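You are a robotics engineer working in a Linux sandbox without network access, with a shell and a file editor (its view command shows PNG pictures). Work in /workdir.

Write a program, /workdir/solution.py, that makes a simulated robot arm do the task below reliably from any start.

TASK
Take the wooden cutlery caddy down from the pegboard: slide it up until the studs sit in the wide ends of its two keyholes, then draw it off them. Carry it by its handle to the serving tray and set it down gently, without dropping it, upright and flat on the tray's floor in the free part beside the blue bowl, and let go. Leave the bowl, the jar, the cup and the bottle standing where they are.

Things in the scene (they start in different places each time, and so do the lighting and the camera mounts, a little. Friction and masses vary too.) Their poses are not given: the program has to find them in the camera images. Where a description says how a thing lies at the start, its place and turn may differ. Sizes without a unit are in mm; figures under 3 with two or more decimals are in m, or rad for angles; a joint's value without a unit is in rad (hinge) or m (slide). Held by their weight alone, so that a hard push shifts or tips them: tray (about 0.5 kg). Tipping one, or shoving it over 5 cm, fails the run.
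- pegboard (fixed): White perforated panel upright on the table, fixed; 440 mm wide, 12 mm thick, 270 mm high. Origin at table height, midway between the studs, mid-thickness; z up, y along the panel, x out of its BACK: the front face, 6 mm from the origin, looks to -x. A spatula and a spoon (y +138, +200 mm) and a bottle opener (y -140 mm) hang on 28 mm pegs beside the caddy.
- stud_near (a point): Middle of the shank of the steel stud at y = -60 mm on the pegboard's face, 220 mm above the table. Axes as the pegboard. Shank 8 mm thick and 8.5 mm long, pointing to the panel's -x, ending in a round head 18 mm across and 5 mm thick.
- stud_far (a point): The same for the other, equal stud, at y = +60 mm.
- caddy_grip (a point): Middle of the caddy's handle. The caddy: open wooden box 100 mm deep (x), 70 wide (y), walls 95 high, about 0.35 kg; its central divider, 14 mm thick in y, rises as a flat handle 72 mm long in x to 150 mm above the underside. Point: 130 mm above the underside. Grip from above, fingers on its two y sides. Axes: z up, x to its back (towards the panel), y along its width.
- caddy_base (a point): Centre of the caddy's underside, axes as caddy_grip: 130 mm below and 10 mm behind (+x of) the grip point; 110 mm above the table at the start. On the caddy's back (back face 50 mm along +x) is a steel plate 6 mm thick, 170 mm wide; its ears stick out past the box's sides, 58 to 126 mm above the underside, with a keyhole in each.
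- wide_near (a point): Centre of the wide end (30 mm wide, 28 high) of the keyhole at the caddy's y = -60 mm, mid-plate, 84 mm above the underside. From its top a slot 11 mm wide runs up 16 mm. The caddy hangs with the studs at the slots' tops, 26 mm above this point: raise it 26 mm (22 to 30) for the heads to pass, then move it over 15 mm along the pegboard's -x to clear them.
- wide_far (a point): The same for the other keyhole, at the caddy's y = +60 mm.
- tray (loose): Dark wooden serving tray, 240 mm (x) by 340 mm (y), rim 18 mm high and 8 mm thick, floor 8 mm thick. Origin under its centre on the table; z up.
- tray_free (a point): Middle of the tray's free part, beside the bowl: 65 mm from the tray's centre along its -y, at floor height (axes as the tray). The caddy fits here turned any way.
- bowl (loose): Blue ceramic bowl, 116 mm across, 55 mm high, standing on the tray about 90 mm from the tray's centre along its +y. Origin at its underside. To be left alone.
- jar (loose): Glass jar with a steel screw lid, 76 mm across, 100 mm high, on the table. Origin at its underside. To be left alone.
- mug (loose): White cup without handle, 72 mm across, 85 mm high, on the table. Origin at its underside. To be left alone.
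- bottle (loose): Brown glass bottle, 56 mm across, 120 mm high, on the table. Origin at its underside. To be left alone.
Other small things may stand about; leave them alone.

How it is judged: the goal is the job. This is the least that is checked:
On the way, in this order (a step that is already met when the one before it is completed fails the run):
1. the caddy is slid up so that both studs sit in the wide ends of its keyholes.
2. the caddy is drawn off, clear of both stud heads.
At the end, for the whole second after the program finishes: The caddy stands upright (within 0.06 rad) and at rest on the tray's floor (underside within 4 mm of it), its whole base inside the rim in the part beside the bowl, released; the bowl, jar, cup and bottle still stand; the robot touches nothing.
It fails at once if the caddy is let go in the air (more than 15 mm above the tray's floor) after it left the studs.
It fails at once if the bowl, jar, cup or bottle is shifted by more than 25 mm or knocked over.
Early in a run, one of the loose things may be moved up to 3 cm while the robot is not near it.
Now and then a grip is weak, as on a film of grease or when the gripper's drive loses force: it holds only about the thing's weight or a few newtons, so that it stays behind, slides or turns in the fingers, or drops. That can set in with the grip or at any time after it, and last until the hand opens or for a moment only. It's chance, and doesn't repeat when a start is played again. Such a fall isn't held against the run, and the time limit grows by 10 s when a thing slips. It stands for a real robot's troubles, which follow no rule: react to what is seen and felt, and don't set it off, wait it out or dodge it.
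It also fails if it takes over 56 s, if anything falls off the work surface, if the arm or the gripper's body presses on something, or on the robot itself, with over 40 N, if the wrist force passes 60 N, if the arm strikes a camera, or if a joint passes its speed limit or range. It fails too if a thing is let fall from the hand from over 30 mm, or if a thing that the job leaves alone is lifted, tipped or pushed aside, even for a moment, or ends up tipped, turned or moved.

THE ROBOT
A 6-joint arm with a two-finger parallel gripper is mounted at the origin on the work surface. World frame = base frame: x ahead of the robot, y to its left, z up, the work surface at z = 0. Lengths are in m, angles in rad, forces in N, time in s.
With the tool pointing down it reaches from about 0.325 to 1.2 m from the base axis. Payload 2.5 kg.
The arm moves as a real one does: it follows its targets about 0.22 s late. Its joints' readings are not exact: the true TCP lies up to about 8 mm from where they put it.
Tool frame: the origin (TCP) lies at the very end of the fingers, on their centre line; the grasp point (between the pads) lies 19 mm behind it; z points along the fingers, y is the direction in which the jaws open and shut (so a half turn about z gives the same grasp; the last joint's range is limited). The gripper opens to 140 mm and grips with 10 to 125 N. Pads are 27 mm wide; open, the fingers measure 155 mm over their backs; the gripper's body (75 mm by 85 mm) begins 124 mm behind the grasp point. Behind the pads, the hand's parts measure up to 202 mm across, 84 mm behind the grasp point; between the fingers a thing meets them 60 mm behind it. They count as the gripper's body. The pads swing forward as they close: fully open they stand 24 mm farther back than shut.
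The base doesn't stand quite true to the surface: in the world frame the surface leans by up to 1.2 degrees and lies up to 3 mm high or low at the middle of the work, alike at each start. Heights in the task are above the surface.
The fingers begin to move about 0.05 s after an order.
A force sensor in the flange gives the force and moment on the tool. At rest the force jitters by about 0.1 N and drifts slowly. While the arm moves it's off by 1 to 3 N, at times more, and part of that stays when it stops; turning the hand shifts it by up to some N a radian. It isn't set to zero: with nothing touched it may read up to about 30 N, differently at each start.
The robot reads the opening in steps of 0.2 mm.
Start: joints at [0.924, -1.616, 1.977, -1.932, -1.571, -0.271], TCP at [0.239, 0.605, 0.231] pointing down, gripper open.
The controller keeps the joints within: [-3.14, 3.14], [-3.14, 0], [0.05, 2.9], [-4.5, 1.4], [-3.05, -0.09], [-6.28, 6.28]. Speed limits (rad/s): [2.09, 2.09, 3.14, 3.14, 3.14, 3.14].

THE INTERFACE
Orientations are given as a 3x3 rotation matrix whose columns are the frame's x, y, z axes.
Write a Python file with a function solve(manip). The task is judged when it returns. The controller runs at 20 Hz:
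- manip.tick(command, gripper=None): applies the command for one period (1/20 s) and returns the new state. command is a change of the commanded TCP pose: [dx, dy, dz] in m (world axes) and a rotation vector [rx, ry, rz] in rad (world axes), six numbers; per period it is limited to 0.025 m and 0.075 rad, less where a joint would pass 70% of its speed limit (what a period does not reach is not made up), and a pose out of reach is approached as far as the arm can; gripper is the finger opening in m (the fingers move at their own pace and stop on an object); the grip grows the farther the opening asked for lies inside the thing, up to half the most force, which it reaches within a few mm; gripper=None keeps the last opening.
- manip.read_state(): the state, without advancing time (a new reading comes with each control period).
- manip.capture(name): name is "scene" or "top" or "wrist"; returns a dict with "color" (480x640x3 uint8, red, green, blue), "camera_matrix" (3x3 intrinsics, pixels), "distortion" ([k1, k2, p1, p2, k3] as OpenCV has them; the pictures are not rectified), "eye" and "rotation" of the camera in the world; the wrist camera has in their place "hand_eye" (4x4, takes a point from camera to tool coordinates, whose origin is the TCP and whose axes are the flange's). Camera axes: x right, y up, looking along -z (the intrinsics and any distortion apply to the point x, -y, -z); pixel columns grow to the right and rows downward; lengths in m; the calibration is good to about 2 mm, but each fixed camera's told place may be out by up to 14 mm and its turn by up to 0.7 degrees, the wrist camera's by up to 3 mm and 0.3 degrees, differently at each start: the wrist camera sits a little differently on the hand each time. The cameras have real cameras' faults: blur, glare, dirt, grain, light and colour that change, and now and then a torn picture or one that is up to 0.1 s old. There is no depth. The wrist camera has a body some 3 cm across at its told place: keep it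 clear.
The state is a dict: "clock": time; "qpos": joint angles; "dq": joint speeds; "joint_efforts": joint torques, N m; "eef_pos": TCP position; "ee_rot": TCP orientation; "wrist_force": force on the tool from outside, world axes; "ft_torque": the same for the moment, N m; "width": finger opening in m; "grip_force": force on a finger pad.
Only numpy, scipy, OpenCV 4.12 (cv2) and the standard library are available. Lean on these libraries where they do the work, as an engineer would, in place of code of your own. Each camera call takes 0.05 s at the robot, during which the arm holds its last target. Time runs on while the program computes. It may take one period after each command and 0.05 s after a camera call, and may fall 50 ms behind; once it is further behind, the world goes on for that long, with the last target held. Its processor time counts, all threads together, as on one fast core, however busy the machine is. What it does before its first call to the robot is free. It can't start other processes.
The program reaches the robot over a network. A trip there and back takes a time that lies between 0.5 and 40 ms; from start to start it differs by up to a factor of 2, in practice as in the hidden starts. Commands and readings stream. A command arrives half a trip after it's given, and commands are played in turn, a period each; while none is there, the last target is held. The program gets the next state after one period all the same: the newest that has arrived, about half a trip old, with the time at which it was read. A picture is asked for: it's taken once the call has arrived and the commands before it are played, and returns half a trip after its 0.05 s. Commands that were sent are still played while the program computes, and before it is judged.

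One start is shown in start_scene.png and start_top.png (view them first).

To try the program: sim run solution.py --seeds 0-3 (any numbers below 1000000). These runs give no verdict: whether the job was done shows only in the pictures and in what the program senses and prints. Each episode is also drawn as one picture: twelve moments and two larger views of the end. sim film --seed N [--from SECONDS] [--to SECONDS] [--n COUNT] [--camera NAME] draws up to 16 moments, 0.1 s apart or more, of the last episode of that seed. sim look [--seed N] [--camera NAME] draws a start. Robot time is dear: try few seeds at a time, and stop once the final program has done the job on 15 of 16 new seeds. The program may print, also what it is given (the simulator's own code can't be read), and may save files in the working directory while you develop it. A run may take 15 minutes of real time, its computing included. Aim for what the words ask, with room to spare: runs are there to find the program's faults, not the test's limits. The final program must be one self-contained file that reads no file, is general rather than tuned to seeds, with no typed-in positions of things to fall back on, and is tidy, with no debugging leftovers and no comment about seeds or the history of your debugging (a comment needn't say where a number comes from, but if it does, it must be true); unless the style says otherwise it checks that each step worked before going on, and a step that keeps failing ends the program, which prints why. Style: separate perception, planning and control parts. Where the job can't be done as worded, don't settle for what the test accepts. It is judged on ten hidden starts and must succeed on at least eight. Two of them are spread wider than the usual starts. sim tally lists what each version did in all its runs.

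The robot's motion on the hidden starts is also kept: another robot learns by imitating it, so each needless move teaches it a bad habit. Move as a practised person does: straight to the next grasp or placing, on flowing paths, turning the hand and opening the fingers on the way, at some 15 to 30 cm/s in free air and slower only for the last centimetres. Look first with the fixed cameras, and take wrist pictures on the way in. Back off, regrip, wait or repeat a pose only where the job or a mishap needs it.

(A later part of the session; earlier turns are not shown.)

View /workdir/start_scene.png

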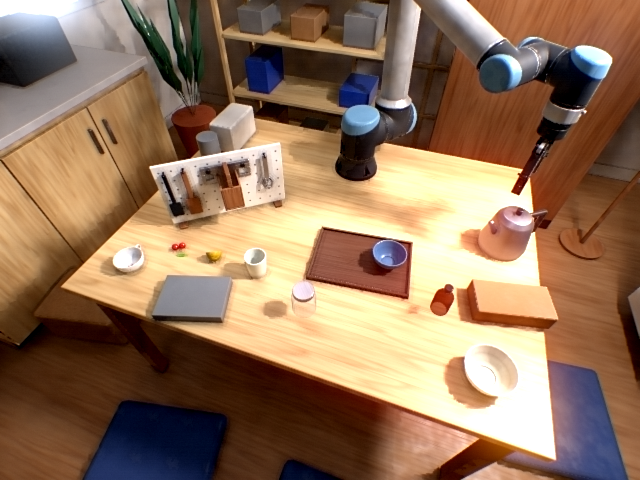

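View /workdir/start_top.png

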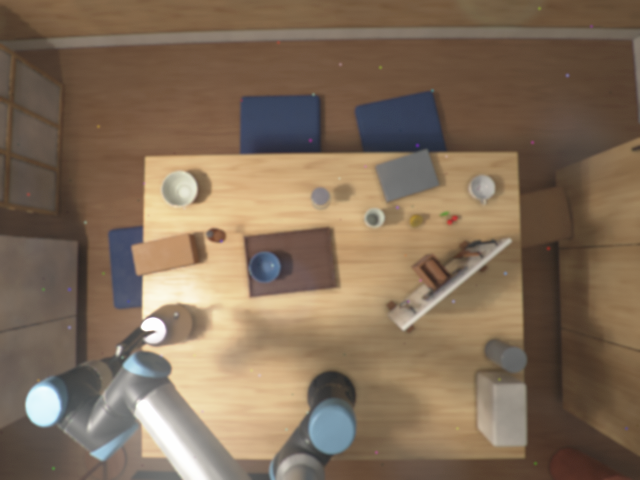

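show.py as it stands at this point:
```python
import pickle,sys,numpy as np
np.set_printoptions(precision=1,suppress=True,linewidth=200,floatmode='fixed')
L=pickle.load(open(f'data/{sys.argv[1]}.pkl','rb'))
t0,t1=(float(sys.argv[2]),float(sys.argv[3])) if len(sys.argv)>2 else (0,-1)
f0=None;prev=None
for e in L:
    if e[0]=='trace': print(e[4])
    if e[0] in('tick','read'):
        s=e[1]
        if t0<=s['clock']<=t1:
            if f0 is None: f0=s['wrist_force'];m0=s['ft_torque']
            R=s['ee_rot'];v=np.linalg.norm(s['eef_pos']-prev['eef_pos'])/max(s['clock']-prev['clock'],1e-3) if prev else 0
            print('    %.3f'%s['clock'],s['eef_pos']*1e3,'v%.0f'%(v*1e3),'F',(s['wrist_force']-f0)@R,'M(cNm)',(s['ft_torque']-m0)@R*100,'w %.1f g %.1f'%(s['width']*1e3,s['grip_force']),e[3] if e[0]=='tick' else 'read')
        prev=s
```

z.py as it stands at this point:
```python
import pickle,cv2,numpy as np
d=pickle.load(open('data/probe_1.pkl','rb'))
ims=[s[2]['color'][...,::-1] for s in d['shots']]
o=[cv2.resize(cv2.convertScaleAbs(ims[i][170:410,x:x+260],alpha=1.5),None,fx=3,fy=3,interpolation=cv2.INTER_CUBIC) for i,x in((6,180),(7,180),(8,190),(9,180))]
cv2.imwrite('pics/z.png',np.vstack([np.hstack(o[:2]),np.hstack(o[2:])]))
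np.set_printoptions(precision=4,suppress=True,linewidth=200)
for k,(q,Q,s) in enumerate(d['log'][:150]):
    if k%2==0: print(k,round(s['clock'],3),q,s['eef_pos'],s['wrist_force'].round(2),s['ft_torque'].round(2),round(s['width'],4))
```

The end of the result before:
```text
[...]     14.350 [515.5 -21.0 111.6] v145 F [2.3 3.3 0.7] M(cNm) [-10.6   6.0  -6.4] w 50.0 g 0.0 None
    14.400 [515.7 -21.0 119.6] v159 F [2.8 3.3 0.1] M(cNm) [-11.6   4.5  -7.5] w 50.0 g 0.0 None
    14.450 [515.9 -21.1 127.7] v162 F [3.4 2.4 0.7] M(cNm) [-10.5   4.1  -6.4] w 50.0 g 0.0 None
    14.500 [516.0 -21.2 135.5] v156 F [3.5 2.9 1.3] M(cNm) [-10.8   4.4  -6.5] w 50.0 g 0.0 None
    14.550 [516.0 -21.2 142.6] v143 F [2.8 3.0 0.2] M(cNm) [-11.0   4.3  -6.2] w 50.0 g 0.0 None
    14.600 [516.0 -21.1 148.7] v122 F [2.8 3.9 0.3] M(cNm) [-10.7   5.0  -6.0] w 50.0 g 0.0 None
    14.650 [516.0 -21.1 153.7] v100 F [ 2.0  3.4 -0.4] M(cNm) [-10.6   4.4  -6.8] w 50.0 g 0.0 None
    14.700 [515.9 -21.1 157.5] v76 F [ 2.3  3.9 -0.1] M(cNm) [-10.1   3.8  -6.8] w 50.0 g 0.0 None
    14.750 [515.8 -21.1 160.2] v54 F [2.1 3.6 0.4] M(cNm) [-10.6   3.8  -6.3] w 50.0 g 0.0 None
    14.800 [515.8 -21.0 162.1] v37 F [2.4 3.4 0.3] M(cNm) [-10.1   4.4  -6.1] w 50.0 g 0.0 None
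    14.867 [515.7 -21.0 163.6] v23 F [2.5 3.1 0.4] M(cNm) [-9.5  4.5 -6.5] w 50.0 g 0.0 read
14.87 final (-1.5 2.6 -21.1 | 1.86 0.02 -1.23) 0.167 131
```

View /workdir/pics/film_18_1.png

```bash
cd /workdir; cat > shots.py <<'E'
import pickle,sys,numpy as np,cv2
L=pickle.load(open(f'data/{sys.argv[1]}.pkl','rb'))
t0,t1=float(sys.argv[2]),float(sys.argv[3])
ims=[]
for e in L:
    if e[0]=='shot' and t0<=e[3]<=t1:
        im=e[2]['color'][...,::-1].copy();cv2.putText(im,'%s %.2f'%(e[1],e[3]),(5,25),0,.8,(255,255,255),2);ims.append(im)
ims=ims[:12]
while len(ims)%3: ims.append(ims[0]*0)
cv2.imwrite('pics/z.png',np.vstack([np.hstack(ims[i:i+3]) for i in range(0,len(ims),3)]))
E
python3 shots.py a_1 4.2 8.6
```

View /workdir/pics/z.png

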